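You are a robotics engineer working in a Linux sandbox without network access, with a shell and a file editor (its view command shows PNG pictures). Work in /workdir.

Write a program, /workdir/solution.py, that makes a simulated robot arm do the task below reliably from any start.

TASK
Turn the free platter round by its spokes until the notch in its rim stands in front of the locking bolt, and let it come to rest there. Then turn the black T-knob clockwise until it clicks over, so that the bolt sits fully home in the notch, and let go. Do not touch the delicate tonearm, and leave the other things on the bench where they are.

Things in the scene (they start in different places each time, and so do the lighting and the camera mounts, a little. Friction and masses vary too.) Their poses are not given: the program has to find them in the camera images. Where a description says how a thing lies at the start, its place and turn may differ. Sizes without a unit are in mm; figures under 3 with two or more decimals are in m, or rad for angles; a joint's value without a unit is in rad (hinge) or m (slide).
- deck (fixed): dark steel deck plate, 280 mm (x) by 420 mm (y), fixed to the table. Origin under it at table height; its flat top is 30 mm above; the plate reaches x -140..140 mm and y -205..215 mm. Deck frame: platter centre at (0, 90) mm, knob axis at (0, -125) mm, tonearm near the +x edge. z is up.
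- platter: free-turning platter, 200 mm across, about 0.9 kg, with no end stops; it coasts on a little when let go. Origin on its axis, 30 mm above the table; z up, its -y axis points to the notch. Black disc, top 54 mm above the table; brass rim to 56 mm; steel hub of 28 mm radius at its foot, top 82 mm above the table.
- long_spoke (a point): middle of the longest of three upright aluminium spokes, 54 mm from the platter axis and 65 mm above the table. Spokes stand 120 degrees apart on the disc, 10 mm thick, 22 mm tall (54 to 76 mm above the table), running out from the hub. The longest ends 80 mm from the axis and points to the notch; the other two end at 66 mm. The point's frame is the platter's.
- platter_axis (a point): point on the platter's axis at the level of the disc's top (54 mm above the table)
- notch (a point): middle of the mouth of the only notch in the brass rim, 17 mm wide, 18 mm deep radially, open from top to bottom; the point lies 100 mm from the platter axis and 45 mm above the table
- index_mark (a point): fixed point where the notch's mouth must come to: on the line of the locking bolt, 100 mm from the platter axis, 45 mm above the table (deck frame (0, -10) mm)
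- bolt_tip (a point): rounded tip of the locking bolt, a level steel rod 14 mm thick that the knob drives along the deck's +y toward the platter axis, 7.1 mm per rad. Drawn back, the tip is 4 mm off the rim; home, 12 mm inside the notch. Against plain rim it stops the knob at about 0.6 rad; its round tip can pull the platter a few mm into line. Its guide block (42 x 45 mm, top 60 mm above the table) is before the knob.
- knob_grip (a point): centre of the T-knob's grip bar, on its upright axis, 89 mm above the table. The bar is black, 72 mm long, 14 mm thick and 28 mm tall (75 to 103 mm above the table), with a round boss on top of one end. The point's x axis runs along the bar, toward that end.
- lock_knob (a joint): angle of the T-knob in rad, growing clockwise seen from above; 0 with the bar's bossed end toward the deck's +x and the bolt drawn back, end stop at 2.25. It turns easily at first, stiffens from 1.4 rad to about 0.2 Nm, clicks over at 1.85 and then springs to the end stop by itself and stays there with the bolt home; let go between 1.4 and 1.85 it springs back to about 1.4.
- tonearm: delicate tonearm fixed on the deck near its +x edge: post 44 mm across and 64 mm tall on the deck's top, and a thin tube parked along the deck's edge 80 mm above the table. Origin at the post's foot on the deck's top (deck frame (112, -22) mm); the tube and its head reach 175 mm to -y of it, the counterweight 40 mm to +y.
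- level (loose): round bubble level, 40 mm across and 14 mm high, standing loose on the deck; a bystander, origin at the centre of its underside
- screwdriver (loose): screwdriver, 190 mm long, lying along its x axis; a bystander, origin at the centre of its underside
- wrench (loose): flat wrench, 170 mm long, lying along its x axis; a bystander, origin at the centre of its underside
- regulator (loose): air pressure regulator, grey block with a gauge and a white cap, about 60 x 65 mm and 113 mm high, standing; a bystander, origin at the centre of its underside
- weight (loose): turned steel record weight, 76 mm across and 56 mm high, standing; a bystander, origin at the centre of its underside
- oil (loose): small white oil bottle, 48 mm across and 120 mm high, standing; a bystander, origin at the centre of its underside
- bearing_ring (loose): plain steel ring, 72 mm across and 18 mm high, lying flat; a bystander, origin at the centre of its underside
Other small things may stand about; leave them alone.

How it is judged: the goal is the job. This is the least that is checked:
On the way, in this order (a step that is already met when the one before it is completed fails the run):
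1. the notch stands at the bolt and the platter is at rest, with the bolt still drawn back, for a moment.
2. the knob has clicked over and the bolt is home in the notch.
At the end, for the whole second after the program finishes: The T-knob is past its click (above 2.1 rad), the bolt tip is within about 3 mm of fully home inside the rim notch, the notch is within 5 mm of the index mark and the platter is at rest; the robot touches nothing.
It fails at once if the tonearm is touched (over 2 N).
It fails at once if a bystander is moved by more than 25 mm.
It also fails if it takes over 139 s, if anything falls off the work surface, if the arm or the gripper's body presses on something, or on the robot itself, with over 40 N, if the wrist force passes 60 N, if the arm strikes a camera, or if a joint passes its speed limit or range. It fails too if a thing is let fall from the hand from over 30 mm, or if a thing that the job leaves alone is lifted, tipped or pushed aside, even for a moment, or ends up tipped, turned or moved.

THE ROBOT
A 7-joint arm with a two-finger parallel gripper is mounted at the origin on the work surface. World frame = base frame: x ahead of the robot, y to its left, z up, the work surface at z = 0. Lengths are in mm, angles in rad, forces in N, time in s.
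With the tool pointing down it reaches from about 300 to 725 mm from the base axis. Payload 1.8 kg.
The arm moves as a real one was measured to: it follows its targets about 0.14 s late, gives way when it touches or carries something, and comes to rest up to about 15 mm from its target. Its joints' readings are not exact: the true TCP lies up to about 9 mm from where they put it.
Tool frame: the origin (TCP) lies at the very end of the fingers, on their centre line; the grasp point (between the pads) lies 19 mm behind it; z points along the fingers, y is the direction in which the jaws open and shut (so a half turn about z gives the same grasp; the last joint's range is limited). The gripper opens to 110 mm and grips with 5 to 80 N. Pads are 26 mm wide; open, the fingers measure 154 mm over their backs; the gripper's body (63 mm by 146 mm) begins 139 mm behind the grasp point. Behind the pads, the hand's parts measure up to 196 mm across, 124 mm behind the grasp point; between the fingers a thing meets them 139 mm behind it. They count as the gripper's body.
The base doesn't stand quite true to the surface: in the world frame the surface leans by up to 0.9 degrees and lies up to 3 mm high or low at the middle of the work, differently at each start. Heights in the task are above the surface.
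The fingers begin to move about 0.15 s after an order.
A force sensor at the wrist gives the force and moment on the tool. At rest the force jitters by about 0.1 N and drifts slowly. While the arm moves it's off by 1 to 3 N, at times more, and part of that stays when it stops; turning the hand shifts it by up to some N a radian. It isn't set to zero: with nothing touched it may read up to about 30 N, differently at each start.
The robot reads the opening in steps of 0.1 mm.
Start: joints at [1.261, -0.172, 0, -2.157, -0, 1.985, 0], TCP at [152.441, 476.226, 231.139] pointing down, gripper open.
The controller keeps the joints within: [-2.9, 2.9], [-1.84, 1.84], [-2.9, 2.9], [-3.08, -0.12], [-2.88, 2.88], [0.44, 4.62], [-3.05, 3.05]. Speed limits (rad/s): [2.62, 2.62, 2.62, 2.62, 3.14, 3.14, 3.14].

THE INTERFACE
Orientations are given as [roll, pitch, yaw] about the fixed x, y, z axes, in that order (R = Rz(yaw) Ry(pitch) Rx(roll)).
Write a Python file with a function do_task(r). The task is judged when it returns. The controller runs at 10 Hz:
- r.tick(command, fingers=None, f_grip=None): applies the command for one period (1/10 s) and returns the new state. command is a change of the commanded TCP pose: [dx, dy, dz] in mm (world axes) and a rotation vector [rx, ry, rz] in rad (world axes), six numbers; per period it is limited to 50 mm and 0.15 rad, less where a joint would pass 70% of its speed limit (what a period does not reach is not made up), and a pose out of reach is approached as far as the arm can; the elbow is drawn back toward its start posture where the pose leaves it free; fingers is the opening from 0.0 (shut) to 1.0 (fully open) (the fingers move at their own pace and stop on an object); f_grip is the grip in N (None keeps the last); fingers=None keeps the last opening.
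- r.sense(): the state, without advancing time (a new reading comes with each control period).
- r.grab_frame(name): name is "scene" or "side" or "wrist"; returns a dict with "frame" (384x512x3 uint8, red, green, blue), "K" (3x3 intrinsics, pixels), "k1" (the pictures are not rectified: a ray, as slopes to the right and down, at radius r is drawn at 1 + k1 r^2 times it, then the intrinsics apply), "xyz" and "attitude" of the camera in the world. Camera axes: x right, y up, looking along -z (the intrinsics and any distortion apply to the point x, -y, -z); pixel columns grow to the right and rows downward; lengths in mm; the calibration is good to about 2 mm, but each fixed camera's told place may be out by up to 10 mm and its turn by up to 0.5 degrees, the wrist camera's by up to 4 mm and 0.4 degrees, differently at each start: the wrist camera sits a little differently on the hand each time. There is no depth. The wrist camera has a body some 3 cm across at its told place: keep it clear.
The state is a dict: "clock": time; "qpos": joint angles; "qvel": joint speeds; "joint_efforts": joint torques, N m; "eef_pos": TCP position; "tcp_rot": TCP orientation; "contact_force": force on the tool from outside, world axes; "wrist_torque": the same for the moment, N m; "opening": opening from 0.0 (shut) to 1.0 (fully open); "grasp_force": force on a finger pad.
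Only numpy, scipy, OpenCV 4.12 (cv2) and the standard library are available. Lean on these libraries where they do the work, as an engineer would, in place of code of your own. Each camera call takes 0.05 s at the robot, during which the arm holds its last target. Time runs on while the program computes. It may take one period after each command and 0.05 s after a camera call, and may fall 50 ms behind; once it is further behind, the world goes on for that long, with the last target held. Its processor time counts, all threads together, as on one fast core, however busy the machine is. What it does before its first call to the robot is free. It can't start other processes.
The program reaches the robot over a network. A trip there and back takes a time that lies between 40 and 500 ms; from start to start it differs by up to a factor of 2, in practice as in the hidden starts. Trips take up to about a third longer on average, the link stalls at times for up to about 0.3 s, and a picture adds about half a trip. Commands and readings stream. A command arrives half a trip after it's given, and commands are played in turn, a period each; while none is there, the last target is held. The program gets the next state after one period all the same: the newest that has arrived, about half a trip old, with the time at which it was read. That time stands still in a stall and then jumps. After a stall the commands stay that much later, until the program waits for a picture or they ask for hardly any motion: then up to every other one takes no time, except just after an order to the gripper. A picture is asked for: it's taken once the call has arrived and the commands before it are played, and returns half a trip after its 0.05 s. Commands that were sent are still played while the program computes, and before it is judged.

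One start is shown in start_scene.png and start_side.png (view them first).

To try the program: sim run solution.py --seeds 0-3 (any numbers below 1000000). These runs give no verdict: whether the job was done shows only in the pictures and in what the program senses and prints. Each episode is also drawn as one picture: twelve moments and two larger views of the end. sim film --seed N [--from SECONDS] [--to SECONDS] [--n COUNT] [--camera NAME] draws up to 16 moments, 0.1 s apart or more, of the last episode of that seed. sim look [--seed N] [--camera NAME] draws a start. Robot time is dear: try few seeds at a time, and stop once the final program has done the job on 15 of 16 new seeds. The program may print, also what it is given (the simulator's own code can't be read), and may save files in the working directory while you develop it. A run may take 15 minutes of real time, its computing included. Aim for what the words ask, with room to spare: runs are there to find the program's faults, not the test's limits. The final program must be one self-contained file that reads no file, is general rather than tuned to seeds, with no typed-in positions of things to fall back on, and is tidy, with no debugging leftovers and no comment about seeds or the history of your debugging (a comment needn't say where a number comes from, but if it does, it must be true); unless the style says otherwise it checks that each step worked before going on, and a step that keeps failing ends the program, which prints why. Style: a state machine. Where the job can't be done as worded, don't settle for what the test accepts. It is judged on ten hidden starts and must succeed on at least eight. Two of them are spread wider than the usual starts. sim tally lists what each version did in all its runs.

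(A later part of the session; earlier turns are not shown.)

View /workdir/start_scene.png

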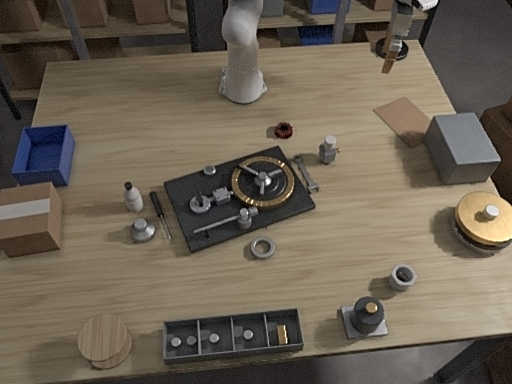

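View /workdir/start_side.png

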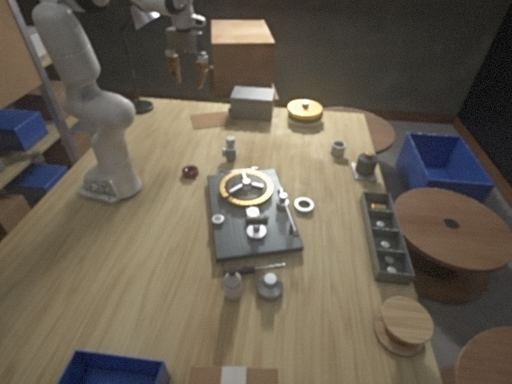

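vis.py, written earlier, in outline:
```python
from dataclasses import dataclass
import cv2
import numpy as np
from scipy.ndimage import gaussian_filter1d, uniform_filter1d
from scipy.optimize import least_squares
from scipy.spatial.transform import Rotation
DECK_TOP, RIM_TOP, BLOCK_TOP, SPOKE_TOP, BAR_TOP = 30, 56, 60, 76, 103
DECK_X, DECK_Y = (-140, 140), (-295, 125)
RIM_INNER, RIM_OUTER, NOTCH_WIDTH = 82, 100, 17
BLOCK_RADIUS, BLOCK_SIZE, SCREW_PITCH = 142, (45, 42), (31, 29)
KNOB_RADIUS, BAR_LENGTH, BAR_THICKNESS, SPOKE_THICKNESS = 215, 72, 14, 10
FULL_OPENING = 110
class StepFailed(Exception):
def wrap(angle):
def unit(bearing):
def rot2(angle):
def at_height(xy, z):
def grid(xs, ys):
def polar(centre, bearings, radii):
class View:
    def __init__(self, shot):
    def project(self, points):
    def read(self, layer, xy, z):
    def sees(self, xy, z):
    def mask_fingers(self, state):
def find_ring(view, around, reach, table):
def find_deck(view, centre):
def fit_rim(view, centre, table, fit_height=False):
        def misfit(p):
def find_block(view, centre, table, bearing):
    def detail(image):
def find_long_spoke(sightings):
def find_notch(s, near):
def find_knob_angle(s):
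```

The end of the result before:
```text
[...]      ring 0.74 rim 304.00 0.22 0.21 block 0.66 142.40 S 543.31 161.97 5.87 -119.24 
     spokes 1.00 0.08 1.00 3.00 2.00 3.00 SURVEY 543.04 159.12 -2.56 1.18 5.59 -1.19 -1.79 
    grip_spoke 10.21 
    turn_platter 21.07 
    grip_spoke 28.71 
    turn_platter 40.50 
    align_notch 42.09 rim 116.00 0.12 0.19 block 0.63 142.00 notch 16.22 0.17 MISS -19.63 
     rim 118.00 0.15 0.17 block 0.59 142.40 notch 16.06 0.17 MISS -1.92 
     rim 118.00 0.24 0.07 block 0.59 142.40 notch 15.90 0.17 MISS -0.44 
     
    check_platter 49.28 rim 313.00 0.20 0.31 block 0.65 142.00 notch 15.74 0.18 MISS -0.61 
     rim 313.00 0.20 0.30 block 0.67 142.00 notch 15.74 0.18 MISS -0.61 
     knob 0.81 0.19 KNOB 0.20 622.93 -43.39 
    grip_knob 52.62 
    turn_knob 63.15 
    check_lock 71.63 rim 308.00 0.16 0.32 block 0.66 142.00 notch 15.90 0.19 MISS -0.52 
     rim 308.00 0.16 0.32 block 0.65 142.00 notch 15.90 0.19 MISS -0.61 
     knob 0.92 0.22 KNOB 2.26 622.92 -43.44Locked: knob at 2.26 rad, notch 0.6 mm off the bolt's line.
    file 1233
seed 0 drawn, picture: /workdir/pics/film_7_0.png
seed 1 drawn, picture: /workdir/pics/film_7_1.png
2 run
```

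```bash
cd /workdir; cat > an.py <<'E'
import sys,pickle,vis
from vis import *
vis.DBG=lambda *a:0
rows=[]
for k in sys.argv[1:]:
    F,L,J=pickle.load(open(f'd/r_{k}.pkl','rb'));print(k)
    import itertools
    for st,g in itertools.groupby(L,lambda l:l[0]):
        g=list(g);P=np.array([l[3]['eef_pos'] for l in g]);op=np.array([l[3]['opening']*110 for l in g]);h=op<18
        if st[:4] not in('grip','turn','alig'):continue
        c=J['knob_axis'] if 'knob' in st else J['centre'];r=np.linalg.norm(P[h,:2]-c,axis=1) if h.any() else np.zeros(1)
        print('  %-13s zmin %.1f r %.1f..%.1f F %.1f tw %.2f..%.2f gap %.1f q7 %.2f'%(st,P[:,2].min()-J['table'],r.min(),r.max(),max(np.linalg.norm(l[4]) for l in g),min(l[5] for l in g),max(l[5] for l in g),op.min(),max(abs(l[3]['qpos'][6]) for l in g)))
    ims=[]
    for st in('align_notch','check_platter','check_lock'):
        f=[f for f in F if f['st']==st][-1];v=View(f)
        pts=J['centre']+grid(np.arange(70,130,.2),np.arange(30,-30,-.2))@rot2(J['bolt']).T
        ims.append(cv2.remap(f['frame'],v.project(at_height(pts,J['table']+56)).astype(np.float32),None,cv2.INTER_CUBIC))
    ims.append(cv2.resize(f['frame'],(400,300)))
    rows.append(np.hstack(ims))
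cv2.imwrite('m.png',np.vstack(rows)[...,::-1])
E
python3 an.py 94309 1233
```

View /workdir/m.png

View /workdir/pics/film_7_0.png

```text
94309
  grip_spoke    zmin 58.6 r 54.9..54.9 F 3.9 tw -0.01..0.09 gap 8.5 q7 1.93
  turn_platter  zmin 62.5 r 52.7..55.1 F 5.9 tw -0.18..0.00 gap 8.7 q7 1.85
  grip_spoke    zmin 61.1 r 55.7..55.7 F 4.0 tw -0.05..0.01 gap 8.9 q7 2.15
  turn_platter  zmin 61.1 r 55.7..55.8 F 1.8 tw -0.09..-0.00 gap 8.9 q7 2.14
  align_notch   zmin 60.6 r 55.7..55.7 F 1.7 tw -0.05..0.01 gap 8.9 q7 2.02
  grip_knob     zmin 78.9 r 2.2..3.4 F 18.6 tw -0.04..0.03 gap 11.8 q7 0.21
  turn_knob     zmin 83.8 r 0.1..3.4 F 8.0 tw -0.08..0.31 gap 11.8 q7 2.24
1233
  grip_spoke    zmin 62.0 r 55.6..55.8 F 2.7 tw -0.01..0.05 gap 8.8 q7 1.44
  turn_platter  zmin 62.0 r 54.6..55.7 F 3.6 tw -0.09..0.05 gap 8.8 q7 1.08
  grip_spoke    zmin 58.9 r 55.2..55.2 F 2.9 tw -0.04..0.04 gap 8.8 q7 1.62
  turn_platter  zmin 62.7 r 55.2..55.2 F 6.0 tw -0.18..0.02 gap 8.8 q7 1.62
  align_notch   zmin 62.9 r 55.0..55.2 F 6.1 tw -0.19..-0.01 gap 9.0 q7 1.49
  grip_knob     zmin 80.5 r 2.7..2.7 F 3.0 tw -0.09..0.02 gap 11.8 q7 0.43
  turn_knob     zmin 83.2 r 2.7..3.2 F 7.3 tw -0.05..0.32 gap 11.8 q7 1.71
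```

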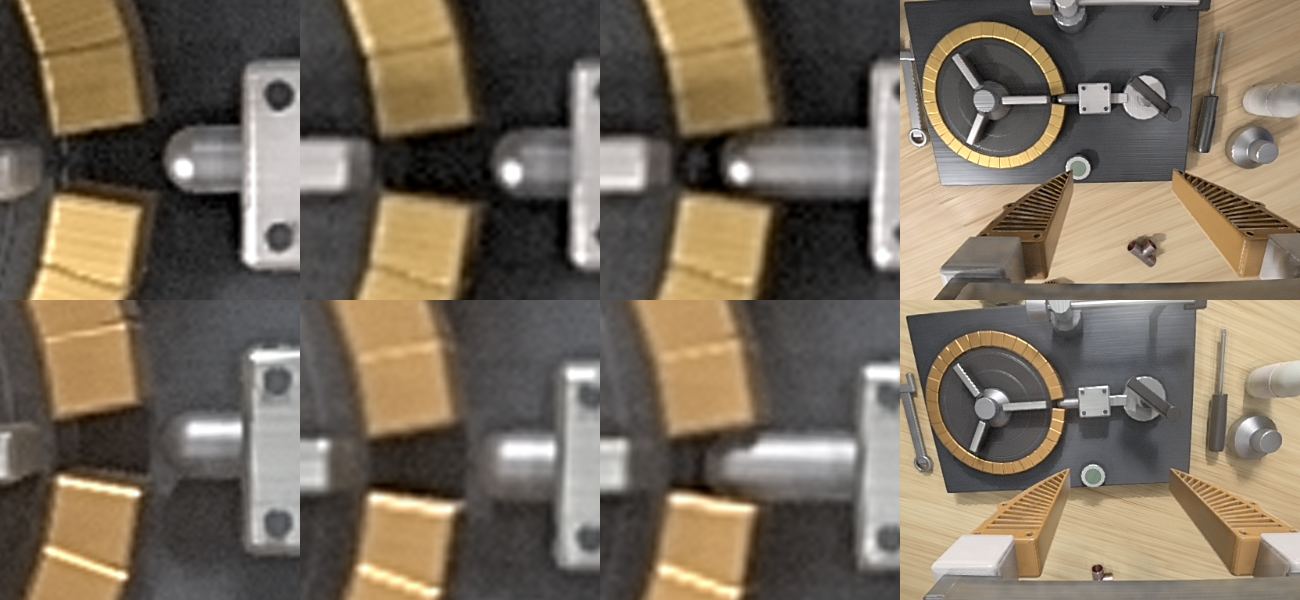

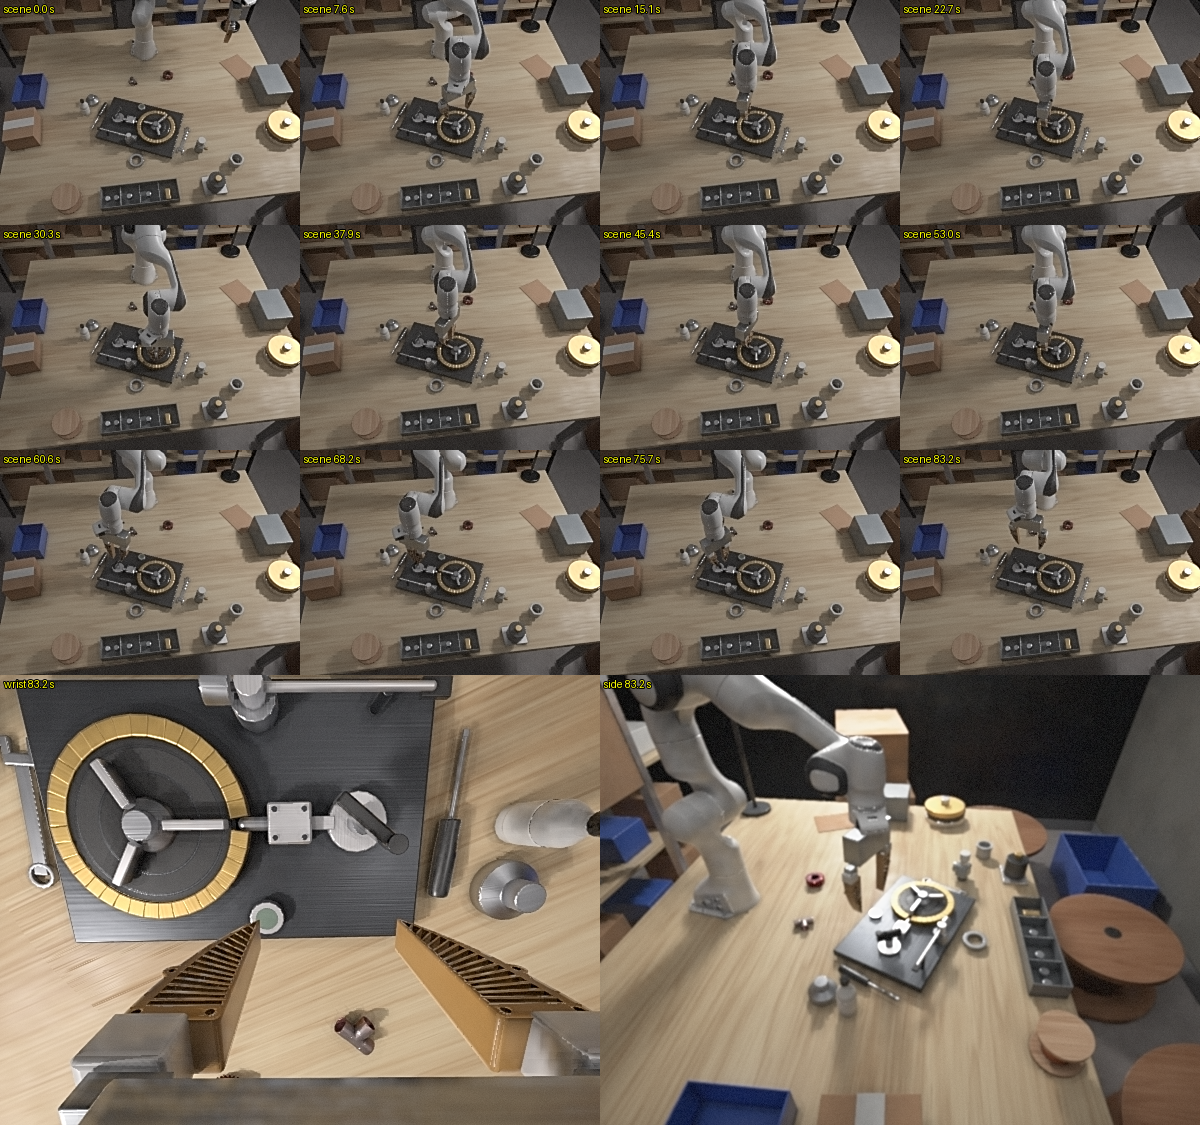

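```bash
cd /workdir; python3 -c "
import pickle,numpy as np
np.set_printoptions(precision=1,suppress=True,linewidth=200)
F,L,J=pickle.load(open('d/r_94309.pkl','rb'))
for i,l in enumerate(L):
    if l[0]=='grip_knob' or l[0]=='turn_knob' and i%3==0: print(l[0][:4],round(l[3]['clock'],2),l[1],l[3]['eef_pos']-l[1][:3],l[2][:3],l[4],round(l[5],2),round(l[3]['opening']*110,1))
"
```

```text
grip 57.97 [ 486.1 -122.9  149.1   -0.4] [-2.9  4.9  2.5] [-8.  -0.5  7.5] [ 1.7  0.5 -0.1] -0.04 110.0
grip 58.05 [ 486.5 -123.5  149.1   -0.4] [-3.3  5.4  2.5] [-7.7 -1.   7.2] [1.7 0.4 0. ] -0.04 110.0
grip 58.15 [ 488.4 -125.8  149.1   -0.4] [-5.1  7.7  2.5] [-7.4 -1.5  7. ] [ 1.5  0.5 -0. ] -0.04 110.0
grip 58.27 [ 492.6 -131.3  149.1   -0.4] [-9.3 13.2  2.5] [-7.1 -2.   6.7] [ 1.5  0.5 -0.1] -0.04 110.0
grip 58.37 [ 499.6 -140.3  149.1   -0.4] [-16.3  22.3   2.5] [-6.9 -2.5  6.5] [1.6 0.3 0.2] -0.04 110.0
grip 58.42 [ 509.  -152.5  149.1   -0.5] [-25.8  34.4   2.5] [-6.6 -2.9  6.2] [ 1.5  0.5 -0.1] -0.04 110.0
grip 58.5 [ 519.4 -165.9  149.1   -0.5] [-36.2  47.9   2.5] [-6.3 -3.4  6. ] [ 1.4  0.4 -0. ] -0.04 110.0
grip 58.6 [ 528.9 -178.1  149.1   -0.5] [-45.5  59.9   2.5] [-6.  -3.9  5.7] [1.4 0.8 0.2] -0.03 87.2
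grip 58.77 [ 535.9 -187.2  149.1   -0.5] [-51.8  66.9   2.8] [-5.7 -4.4  5.5] [1.4 0.4 0.1] -0.04 46.1
grip 58.8 [ 540.1 -192.6  149.1   -0.6] [-55.9  71.4   2.9] [-5.5 -4.7  5.2] [1.2 0.7 0.5] -0.03 45.0
grip 58.87 [ 541.9 -195.   149.1   -0.6] [-57.2  71.1   3.3] [-5.3 -4.9  4.9] [ 1.8  1.4 -0.4] -0.03 44.2
grip 58.97 [ 542.3 -195.5  149.1   -0.6] [-55.8  65.3   4.7] [-4.9 -5.1  4.5] [-0.1  1.1 -0.1] -0.03 44.0
grip 59.16 [ 542.3 -195.5  148.8   -0.6] [-41.7  42.5   8.8] [-4.3 -5.2  4.1] [ 1.2 -0.1  1.3] -0.03 44.0
grip 59.24 [ 542.3 -195.5  147.5   -0.6] [-32.9  30.1  10.4] [-3.7 -4.8  3.2] [1.  0.8 0.4] -0.02 44.0
grip 59.34 [ 542.3 -195.5  144.5   -0.6] [-22.9  16.6  11.9] [-3.1 -4.4  2.3] [ 0.7 -0.2  1.1] -0.03 44.0
grip 59.42 [ 542.3 -195.5  139.8   -0.6] [-16.9   8.9  14.7] [-2.5 -3.8  1.6] [ 1.5 -0.2  0.3] -0.03 44.0
grip 59.52 [ 542.3 -195.5  134.4   -0.6] [-11.3   2.4  17.5] [-1.9 -3.3  1.1] [ 1.5 -1.1 -0.1] -0.03 44.0
grip 59.66 [ 542.3 -195.5  129.7   -0.6] [-7.2 -0.6 19.9] [-1.3 -2.9  0.8] [ 1.7  1.1 -0.1] -0.03 44.0
grip 59.74 [ 542.3 -195.5  126.7   -0.6] [-6.3 -1.  22.4] [-0.8 -2.5  0.7] [1.9 0.6 0.2] -0.03 44.0
grip 59.83 [ 542.3 -195.5  125.4   -0.6] [-6.  -1.  23.3] [-0.2 -2.4  0.7] [1.3 0.1 0.2] -0.02 44.0
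grip 59.92 [ 542.3 -195.5  125.1   -0.6] [-6.3 -0.7 22.4] [ 0.4 -2.3  0.7] [1.6 0.  0.3] -0.03 44.0
grip 59.92 [ 542.3 -195.5  125.1   -0.6] [-6.3 -0.7 22.4] [ 1.  -2.2  0.7] [1.6 0.  0.3] -0.03 44.0
grip 60.02 [ 542.3 -195.5  125.1   -0.6] [-7.   0.2 19.5] [ 1.  -2.2  0.7] [ 1.4  0.4 -0.4] -0.03 44.0
grip 60.26 [ 542.3 -195.5  125.1   -0.6] [-7.6  2.3  7.4] [ 1.7 -2.2  0.7] [1.9 1.3 0.2] -0.03 44.0
grip 60.36 [ 542.3 -195.5  125.1   -0.6] [-7.4  2.8  2.4] [ 2.4 -2.5  0.7] [2.1 0.5 0.2] -0.03 44.0
grip 60.46 [ 542.3 -195.5  125.1   -0.6] [-7.3  3.1 -0.8] [ 3.2 -2.7  0.7] [1.  0.8 0.1] -0.03 44.0
grip 60.56 [ 542.3 -195.5  125.1   -0.6] [-6.4  3.1 -1.9] [ 3.9 -3.   0.8] [ 1.2  0.2 -0.6] -0.03 44.0
grip 60.66 [ 542.3 -195.5  125.1   -0.6] [-5.   2.7 -1.7] [ 4.5 -3.4  1. ] [ 1.6  0.2 -0.1] -0.03 44.0
grip 60.72 [ 542.3 -195.5  125.1   -0.6] [-4.4  2.5 -1.3] [ 5.1 -3.6  1.2] [ 1.4  0.5 -0. ] -0.04 44.0
grip 60.82 [ 542.3 -195.5  125.1   -0.6] [-3.4  2.2 -0.8] [ 5.5 -3.9  1.3] [ 1.4  0.3 -0. ] -0.03 44.0
grip 60.88 [ 542.3 -195.5  125.1   -0.6] [-2.9  2.  -0.6] [ 5.8 -4.1  1.4] [ 1.7  0.5 -0.2] -0.03 44.0
grip 60.98 [ 542.3 -195.5  125.1   -0.6] [-2.1  1.6 -0.4] [ 6.1 -4.3  1.5] [1.7 0.2 0.2] -0.04 44.0
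grip 61.12 [ 542.3 -195.5  125.    -0.6] [-1.   1.  -0.4] [ 6.3 -4.5  1.5] [-0.2  0.1 -0.3] 0.01 44.0
grip 61.22 [ 542.3 -195.5  124.6   -0.6] [-0.3  0.6 -0.1] [ 6.4 -4.6  1.6] [-0.6  0.1 -0.1] 0.01 44.0
grip 61.33 [ 542.3 -195.5  123.7   -0.6] [0.4 0.  0.9] [ 6.5 -4.6  1.6] [-0.2  0.4 -0.4] 0.01 44.0
grip 61.42 [ 542.3 -195.5  122.2   -0.6] [ 0.9 -0.4  2.6] [ 6.4 -4.6  1.7] [-0.7 -0.1  0. ] 0.01 44.0
grip 61.58 [ 542.3 -195.5  120.1   -0.6] [ 1.4 -0.9  4.8] [ 6.3 -4.6  1.7] [-0.4  0.1 -0.4] 0.01 44.0
grip 61.67 [ 542.3 -195.5  117.7   -0.6] [ 1.7 -1.2  7.2] [ 6.2 -4.5  1.7] [-0.3  0.2 -0.3] 0.01 44.0
grip 61.77 [ 542.3 -195.5  115.3   -0.6] [ 1.9 -1.4  9.7] [ 6.  -4.4  1.7] [-0.4  0.4 -0.4] 0.01 44.0
grip 61.84 [ 542.3 -195.5  112.8   -0.6] [ 2.  -1.6 12.2] [ 5.8 -4.2  1.7] [-0.2 -0.  -0.1] 0.0 44.0
grip 61.94 [ 542.3 -195.5  110.3   -0.6] [ 1.9 -1.8 14.5] [ 5.6 -4.1  1.7] [-0.3  0.3 -0.1] 0.01 44.0
grip 62.07 [ 542.3 -195.5  107.9   -0.6] [ 1.7 -2.  16.3] [ 5.4 -3.9  1.7] [-0.3  0.4 -0.3] 0.01 44.0
grip 62.17 [ 542.3 -195.5  105.4   -0.6] [ 1.3 -2.  17.8] [ 5.3 -3.7  1.7] [-0.1 -0.   0.2] 0.01 44.0
grip 62.27 [ 542.3 -195.5  103.    -0.6] [ 0.7 -1.9 18.7] [ 5.1 -3.5  1.7] [ 0.   0.5 -0. ] 0.0 44.0
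grip 62.27 [ 542.3 -195.5  100.5   -0.6] [ 0.7 -1.9 21.1] [ 5.1 -3.3  1.7] [ 0.   0.5 -0. ] 0.0 44.0
grip 62.48 [ 542.3 -195.5   98.1   -0.6] [ 0.1 -2.  19.4] [ 5.1 -3.3  1.7] [-0.2  0.3  0.1] 0.01 44.0
grip 62.58 [ 542.3 -195.5   96.1   -0.6] [ 0.5 -2.2 19.1] [ 5.1 -3.1  1.7] [-0.3 -0.2  0.2] -0.0 44.0
grip 62.67 [ 542.3 -195.5   94.5   -0.6] [ 0.9 -2.4 18.3] [ 5.  -2.9  1.7] [-0.3  0.5 -0.3] 0.0 44.0
grip 62.75 [ 542.3 -195.5   93.6   -0.6] [ 1.2 -2.6 17.5] [ 4.9 -2.6  1.7] [-0.2 -0.3 -0.2] 0.01 44.0
grip 62.85 [ 542.3 -195.5   93.2   -0.6] [ 1.6 -2.7 15.6] [ 4.8 -2.4  1.6] [-0.2 -0.4 -0.3] 0.01 44.0
grip 62.96 [ 542.3 -195.5   93.1   -0.6] [ 2.1 -2.9 13.3] [ 4.7 -2.1  1.5] [-0.4  0.5 -0. ] 0.0 44.0
grip 63.06 [ 542.3 -195.5   93.1   -0.6] [ 2.7 -3.1 11.2] [ 4.4 -1.8  1.4] [-1.2  0.6  0.5] 0.01 44.0
grip 63.17 [ 542.3 -195.5   93.1   -0.6] [ 3.2 -3.3  8.8] [ 4.2 -1.5  1.3] [-0.2  0.4  0.4] 0.01 44.0
grip 63.27 [ 542.3 -195.5   93.1   -0.6] [ 3.6 -3.4  6.6] [ 3.9 -1.2  1.2] [-0.1  0.2 -0.4] 0.01 44.0
grip 63.31 [ 542.3 -195.5   93.1   -0.6] [ 3.6 -3.4  5.8] [ 3.5 -0.8  1. ] [-0.1  0.1 -0.8] 0.01 44.0
grip 63.41 [ 542.3 -195.5   93.1   -0.6] [ 3.6 -3.3  4.1] [ 3.1 -0.5  0.7] [-0.2  0.2 -0.3] 0.01 44.0
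grip 63.56 [ 542.3 -195.5   93.1   -0.6] [ 3.5 -3.1  2.7] [ 2.8 -0.2  0.5] [-0.4  0.1 -0.1] 0.01 44.0
grip 63.66 [ 542.3 -195.5   93.1   -0.6] [ 3.5 -3.   2.2] [2.4 0.2 0.2] [-0.1  0.1 -0.3] 0.01 44.0
grip 63.77 [ 542.3 -195.5   93.1   -0.6] [ 3.6 -2.9  1.8] [2.1 0.4 0. ] [ 0.1  0.  -0.3] 0.01 44.0
grip 63.87 [ 542.3 -195.5   93.1   -0.6] [ 3.7 -2.8  1.4] [ 1.7  0.7 -0.2] [-0.2 -0.1 -0.7] 0.01 44.0
grip 63.97 [ 542.3 -195.5   93.1   -0.6] [ 3.7 -2.7  0.9] [ 1.3  1.  -0.3] [-0.3  0.2 -0. ] 0.01 44.0
grip 64.07 [ 542.3 -195.5   93.1   -0.6] [ 3.6 -2.5  0.3] [ 1.   1.3 -0.4] [-0.4  0.1  0.1] 0.01 44.0
grip 64.17 [ 542.3 -195.5   93.1   -0.6] [ 3.5 -2.4 -0.3] [ 0.6  1.5 -0.4] [-0.3  0.4  0.1] 0.0 44.0
grip 64.26 [ 542.3 -195.5   93.1   -0.6] [ 3.3 -2.2 -0.9] [ 0.3  1.8 -0.4] [-0.8  0.1 -0.1] 0.01 44.0
grip 64.36 [ 542.3 -195.5   93.1   -0.6] [ 3.2 -2.1 -1.6] [-0.1  2.  -0.3] [-0.6  0.1  0.4] 0.01 44.0
grip 64.47 [ 542.3 -195.5   93.1   -0.6] [ 3.  -1.9 -2.3] [-0.4  2.2 -0.1] [-0.3  0.1  0.1] 0.0 44.0
grip 64.58 [ 542.3 -195.5   93.1   -0.6] [ 2.8 -1.8 -2.8] [-0.7  2.4  0.1] [-0.1  0.3  0.1] 0.0 44.0
grip 64.67 [ 542.3 -195.5   93.1   -0.6] [ 2.7 -1.7 -3.2] [-1.   2.6  0.4] [-0.4  0.1  0.1] 0.01 44.0
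grip 64.77 [ 542.3 -195.5   93.1   -0.6] [ 2.6 -1.5 -3.7] [-1.2  2.7  0.7] [-0.3  0.3  0.1] 0.01 44.0
grip 64.88 [ 542.3 -195.5   93.1   -0.6] [ 2.4 -1.3 -4.1] [-1.5  2.9  1.1] [-0.1  0.1  0.1] 0.0 44.0
grip 64.97 [ 542.3 -195.5   93.1   -0.6] [ 2.3 -1.1 -4.4] [-1.7  3.   1.5] [-0.2  0.4  0.1] 0.01 44.0
grip 65.08 [ 542.3 -195.5   93.1   -0.6] [ 2.2 -1.  -4.7] [-2.   3.1  1.9] [-0.4  0.  -0. ] 0.0 44.0
grip 65.17 [ 542.3 -195.5   93.1   -0.6] [ 2.1 -0.9 -4.9] [-2.2  3.2  2.4] [-0.2 -0.1  0. ] 0.01 44.0
grip 65.27 [ 542.3 -195.5   93.1   -0.6] [ 2.1 -0.8 -5. ] [-2.4  3.3  2.9] [-0.3 -0.  -0.2] 0.0 44.0
grip 65.37 [ 542.3 -195.5   93.1   -0.6] [ 2.  -0.7 -5.1] [-2.6  3.4  3.4] [-0.2 -0.  -0.2] 0.01 44.0
grip 65.38 [ 542.3 -195.5   93.1   -0.6] [ 2.  -0.6 -5.1] [-2.8  3.5  3.9] [-0.2  0.1 -0.1] 0.01 44.0
grip 65.47 [ 542.3 -195.5   93.1   -0.6] [ 2.  -0.6 -5.1] [-3.   3.5  4.4] [-0.2  0.2 -0.2] 0.01 44.0
grip 65.57 [ 542.3 -195.5   93.1   -0.6] [ 2.  -0.5 -5.1] [-3.2  3.6  4.9] [-0.3  0.1  0.2] 0.0 44.0
grip 65.76 [ 542.3 -195.5   93.1   -0.6] [ 2.1 -0.5 -4.8] [-3.4  3.6  5.4] [ 0.1 -0.2  0. ] 0.01 44.0
grip 65.86 [ 542.3 -195.5   93.1   -0.6] [ 2.1 -0.4 -4.4] [-3.6  3.7  5.9] [-0.2  0.1 -0. ] 0.0 44.0
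grip 65.94 [ 542.3 -195.5   93.1   -0.6] [ 2.  -0.4 -3.9] [-3.8  3.7  6.3] [-0.3  0.1 -0.2] 0.01 44.0
grip 66.0 [ 542.3 -195.5   93.1   -0.6] [ 2.  -0.4 -3.6] [-4.   3.8  6.7] [ 0.  -0.1 -0.4] 0.0 44.0
grip 66.1 [ 542.3 -195.5   93.1   -0.6] [ 1.9 -0.4 -3.1] [-4.2  3.8  7.1] [ 0.   0.1 -0.4] 0.01 44.0
grip 66.22 [ 542.3 -195.5   93.1   -0.6] [ 1.8 -0.3 -2.5] [-4.4  3.8  7.4] [-0.2 -0.1 -0.2] 0.0 44.0
grip 66.33 [ 542.3 -195.5   93.1   -0.6] [ 1.8 -0.3 -2. ] [-4.6  3.9  7.6] [-0.3  0.2 -0.2] 0.0 44.0
grip 66.42 [ 542.3 -195.5   93.1   -0.6] [ 1.7 -0.3 -1.5] [-4.8  3.9  7.8] [ 0.   0.1 -0.3] 0.0 44.0
grip 66.57 [ 542.3 -195.5   93.1   -0.6] [ 1.7 -0.3 -0.9] [-5.   3.9  8. ] [-0.4 -0.1 -0.5] 0.01 44.0
grip 66.67 [ 542.3 -195.5   93.1   -0.6] [ 1.6 -0.2 -0.4] [-5.1  4.   8.1] [-0.3 -0.2 -0.4] 0.0 44.0
grip 66.77 [ 542.3 -195.5   93.1   -0.6] [ 1.6 -0.2 -0. ] [-5.1  4.   8.1] [-0.2  0.  -0.2] 0.02 44.0
grip 66.87 [ 542.3 -195.5   93.1   -0.6] [ 1.5 -0.2  0.3] [-5.1  4.   8.1] [-0.1  0.3 -0.5] 0.01 44.0
grip 66.95 [ 542.3 -195.5   93.1   -0.6] [ 1.5 -0.2  0.6] [-5.1  4.   8.1] [-0.2  0.3 -0.1] 0.01 44.0
grip 67.05 [ 542.3 -195.5   93.1   -0.6] [ 1.4 -0.1  0.8] [-5.1  4.   8.1] [-0.   0.2 -0.4] 0.0 44.0
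grip 67.17 [ 542.3 -195.5   93.1   -0.6] [ 1.4 -0.1  1.1] [-5.1  4.   8.1] [ 0.1  0.2 -0.4] 0.01 44.0
grip 67.26 [ 542.3 -195.5   93.1   -0.6] [ 1.3 -0.1  1.2] [-5.1  4.   8.1] [-0.1  0.3 -0.3] 0.0 44.0
grip 67.33 [ 542.3 -195.5   93.1   -0.6] [ 1.3 -0.   1.3] [-5.1  4.   8.1] [-0.4  0.2 -0.3] 0.01 42.4
grip 67.43 [ 542.3 -195.5   93.1   -0.6] [ 0.3 -1.4  1.3] [-5.1  4.   8.1] [-10.2 -15.2   3.5] 0.03 12.9
grip 67.54 [ 542.3 -195.5   93.1   -0.6] [-0.7 -2.8  1.3] [-5.1  4.   8.1] [ 0.  -1.5 -2.2] 0.03 11.8
grip 67.64 [ 542.3 -195.5   93.1   -0.6] [-0.7 -2.8  1.3] [-5.1  4.   8.1] [ 0.2 -1.8 -1.6] 0.02 11.8
grip 67.74 [ 542.3 -195.5   93.1   -0.6] [-0.7 -2.8  1.3] [-5.1  4.   8.1] [ 0.3 -1.6 -1.8] 0.02 11.8
turn 68.07 [ 542.4 -195.4   93.1   -0.6] [-0.7 -2.9  1.3] [-5.   4.5  7.8] [ 0.2 -1.8 -1.7] 0.03 11.8
turn 68.38 [ 542.6 -195.2   93.1   -0.7] [-0.9 -3.1  1.3] [-4.8  5.4  7.4] [ 0.3 -1.8 -1.7] 0.03 11.8
turn 68.61 [ 542.8 -194.9   93.1   -0.8] [-1.1 -3.4  1.3] [-4.6  6.2  7.1] [ 0.5 -1.9 -1.8] 0.05 11.8
turn 68.95 [ 543.1 -194.7   93.1   -0.9] [-1.3 -3.5  1.3] [-4.4  7.1  6.7] [ 0.5 -1.8 -1.8] 0.05 11.8
turn 69.17 [ 543.4 -194.5   93.1   -1. ] [-1.6 -3.5  1.3] [-4.1  7.9  6.3] [ 1.3 -1.8 -2. ] 0.05 11.8
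turn 69.47 [ 543.7 -194.3   93.1   -1.2] [-1.7 -3.5  1.3] [-3.9  8.8  5.9] [ 1.9 -1.4 -4.2] 0.06 11.8
turn 69.81 [ 544.  -194.2   93.1   -1.3] [-1.8 -3.3  1.3] [-3.6  9.7  5.5] [ 1.8 -2.9 -4.7] 0.06 11.8
turn 70.14 [ 544.4 -194.1   93.1   -1.4] [-1.9 -3.2  1.3] [-3.3 10.6  5.1] [ 2.6 -3.5 -5.3] 0.07 11.8
turn 70.42 [ 544.7 -194.1   93.1   -1.5] [-2.1 -3.1  1.3] [-2.9 11.5  4.7] [ 1.7 -4.3 -4.5] 0.07 11.8
turn 70.77 [ 545.1 -194.1   93.1   -1.6] [-2.2 -2.9  1.3] [-2.6 12.3  4.3] [ 1.3 -4.8 -4.1] 0.08 11.8
turn 70.96 [ 545.4 -194.1   93.1   -1.7] [-2.4 -2.8  1.3] [-2.2 13.2  3.9] [ 1.8 -5.7 -4.1] 0.09 11.8
turn 71.23 [ 545.8 -194.2   93.1   -1.9] [-2.5 -2.7  1.3] [-1.7 14.   3.6] [ 1.6 -5.7 -3.7] 0.09 11.8
turn 71.63 [ 546.1 -194.3   93.1   -2. ] [-2.5 -2.5  1.3] [-1.3 14.9  3.2] [ 1.9 -6.3 -3.4] 0.09 11.8
turn 71.95 [ 546.4 -194.5   93.1   -2.1] [-2.5 -2.3  1.3] [-0.8 15.7  2.8] [ 1.4 -6.6 -3. ] 0.13 11.8
turn 72.22 [ 546.7 -194.7   93.1   -2.2] [-2.5 -2.1  1.2] [-0.3 16.5  2.4] [ 0.5 -6.3 -2. ] 0.28 11.8
turn 72.56 [ 547.  -194.9   93.1   -2.3] [-2.5 -1.9  1.2] [ 0.2 17.2  2. ] [-0.4 -5.7 -1. ] 0.31 11.8
turn 72.83 [ 547.2 -195.2   93.1   -2.5] [-2.6 -1.8  1.2] [ 0.7 17.9  1.7] [-0.8 -6.5 -1.4] 0.24 11.8
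turn 73.16 [ 547.4 -195.4   93.1   -2.6] [-2.5 -1.8  1.2] [ 1.3 18.   1.3] [-1.6 -6.2 -1.2] 0.11 11.8
turn 73.39 [ 547.4 -195.5   93.1   -2.6] [-2.4 -1.9  1.2] [ 1.9 18.   0.9] [-1.6 -7.1 -1.2] 0.0 11.8
turn 73.77 [ 547.4 -195.5   93.1   -2.6] [-2.1 -2.2  1.2] [ 2.1 18.   0.8] [-1.9 -5.7 -0.2] -0.07 11.8
turn 74.02 [ 547.4 -195.5   93.1   -2.6] [-2.  -2.3  1.2] [ 2.1 18.   0.8] [-2.4 -6.2 -0.1] -0.07 11.8
turn 74.34 [ 547.4 -195.5   93.1   -2.6] [-2.  -2.3  1.2] [ 2.1 18.   0.8] [-2.7 -6.3  0.1] -0.06 11.8
turn 74.58 [ 547.4 -195.5   93.1   -2.6] [-1.9 -2.3  1.2] [ 2.1 18.   0.8] [-2.8 -6.3  0.2] -0.06 11.8
turn 74.96 [ 547.4 -195.5   93.1   -2.6] [-1.9 12.6 -0.2] [ 2.1 18.   0.8] [-3.3 -2.1 -0.6] -0.02 41.5
turn 75.17 [ 547.4 -195.5   93.1   -2.6] [-1.9 12.6 -0.2] [ 2.1 18.   0.8] [-2.1 -1.6 -0.3] 0.0 41.8
turn 75.53 [ 547.4 -195.5   98.5   -2.6] [-1.9 12.5 -5.5] [ 2.5 16.2  0.9] [-2.4 -1.3 -0.3] 0.01 41.8
turn 75.87 [ 547.4 -195.5  121.1   -2.6] [ -1.9  12.6 -28.2] [ 3.1 13.5  0.9] [-2.7 -1.6 -0.3] -0.0 41.8
turn 76.12 [ 547.4 -195.5  143.8   -2.6] [ -1.9  12.6 -50.8] [ 3.6 10.8  1. ] [-2.6 -1.5 -0.3] -0.01 41.8
turn 76.42 [ 547.4 -195.5  149.1   -2.6] [  1.2  13.2 -50.7] [4.  8.1 1.5] [-2.5  0.7 -0.4] 0.02 41.8
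```

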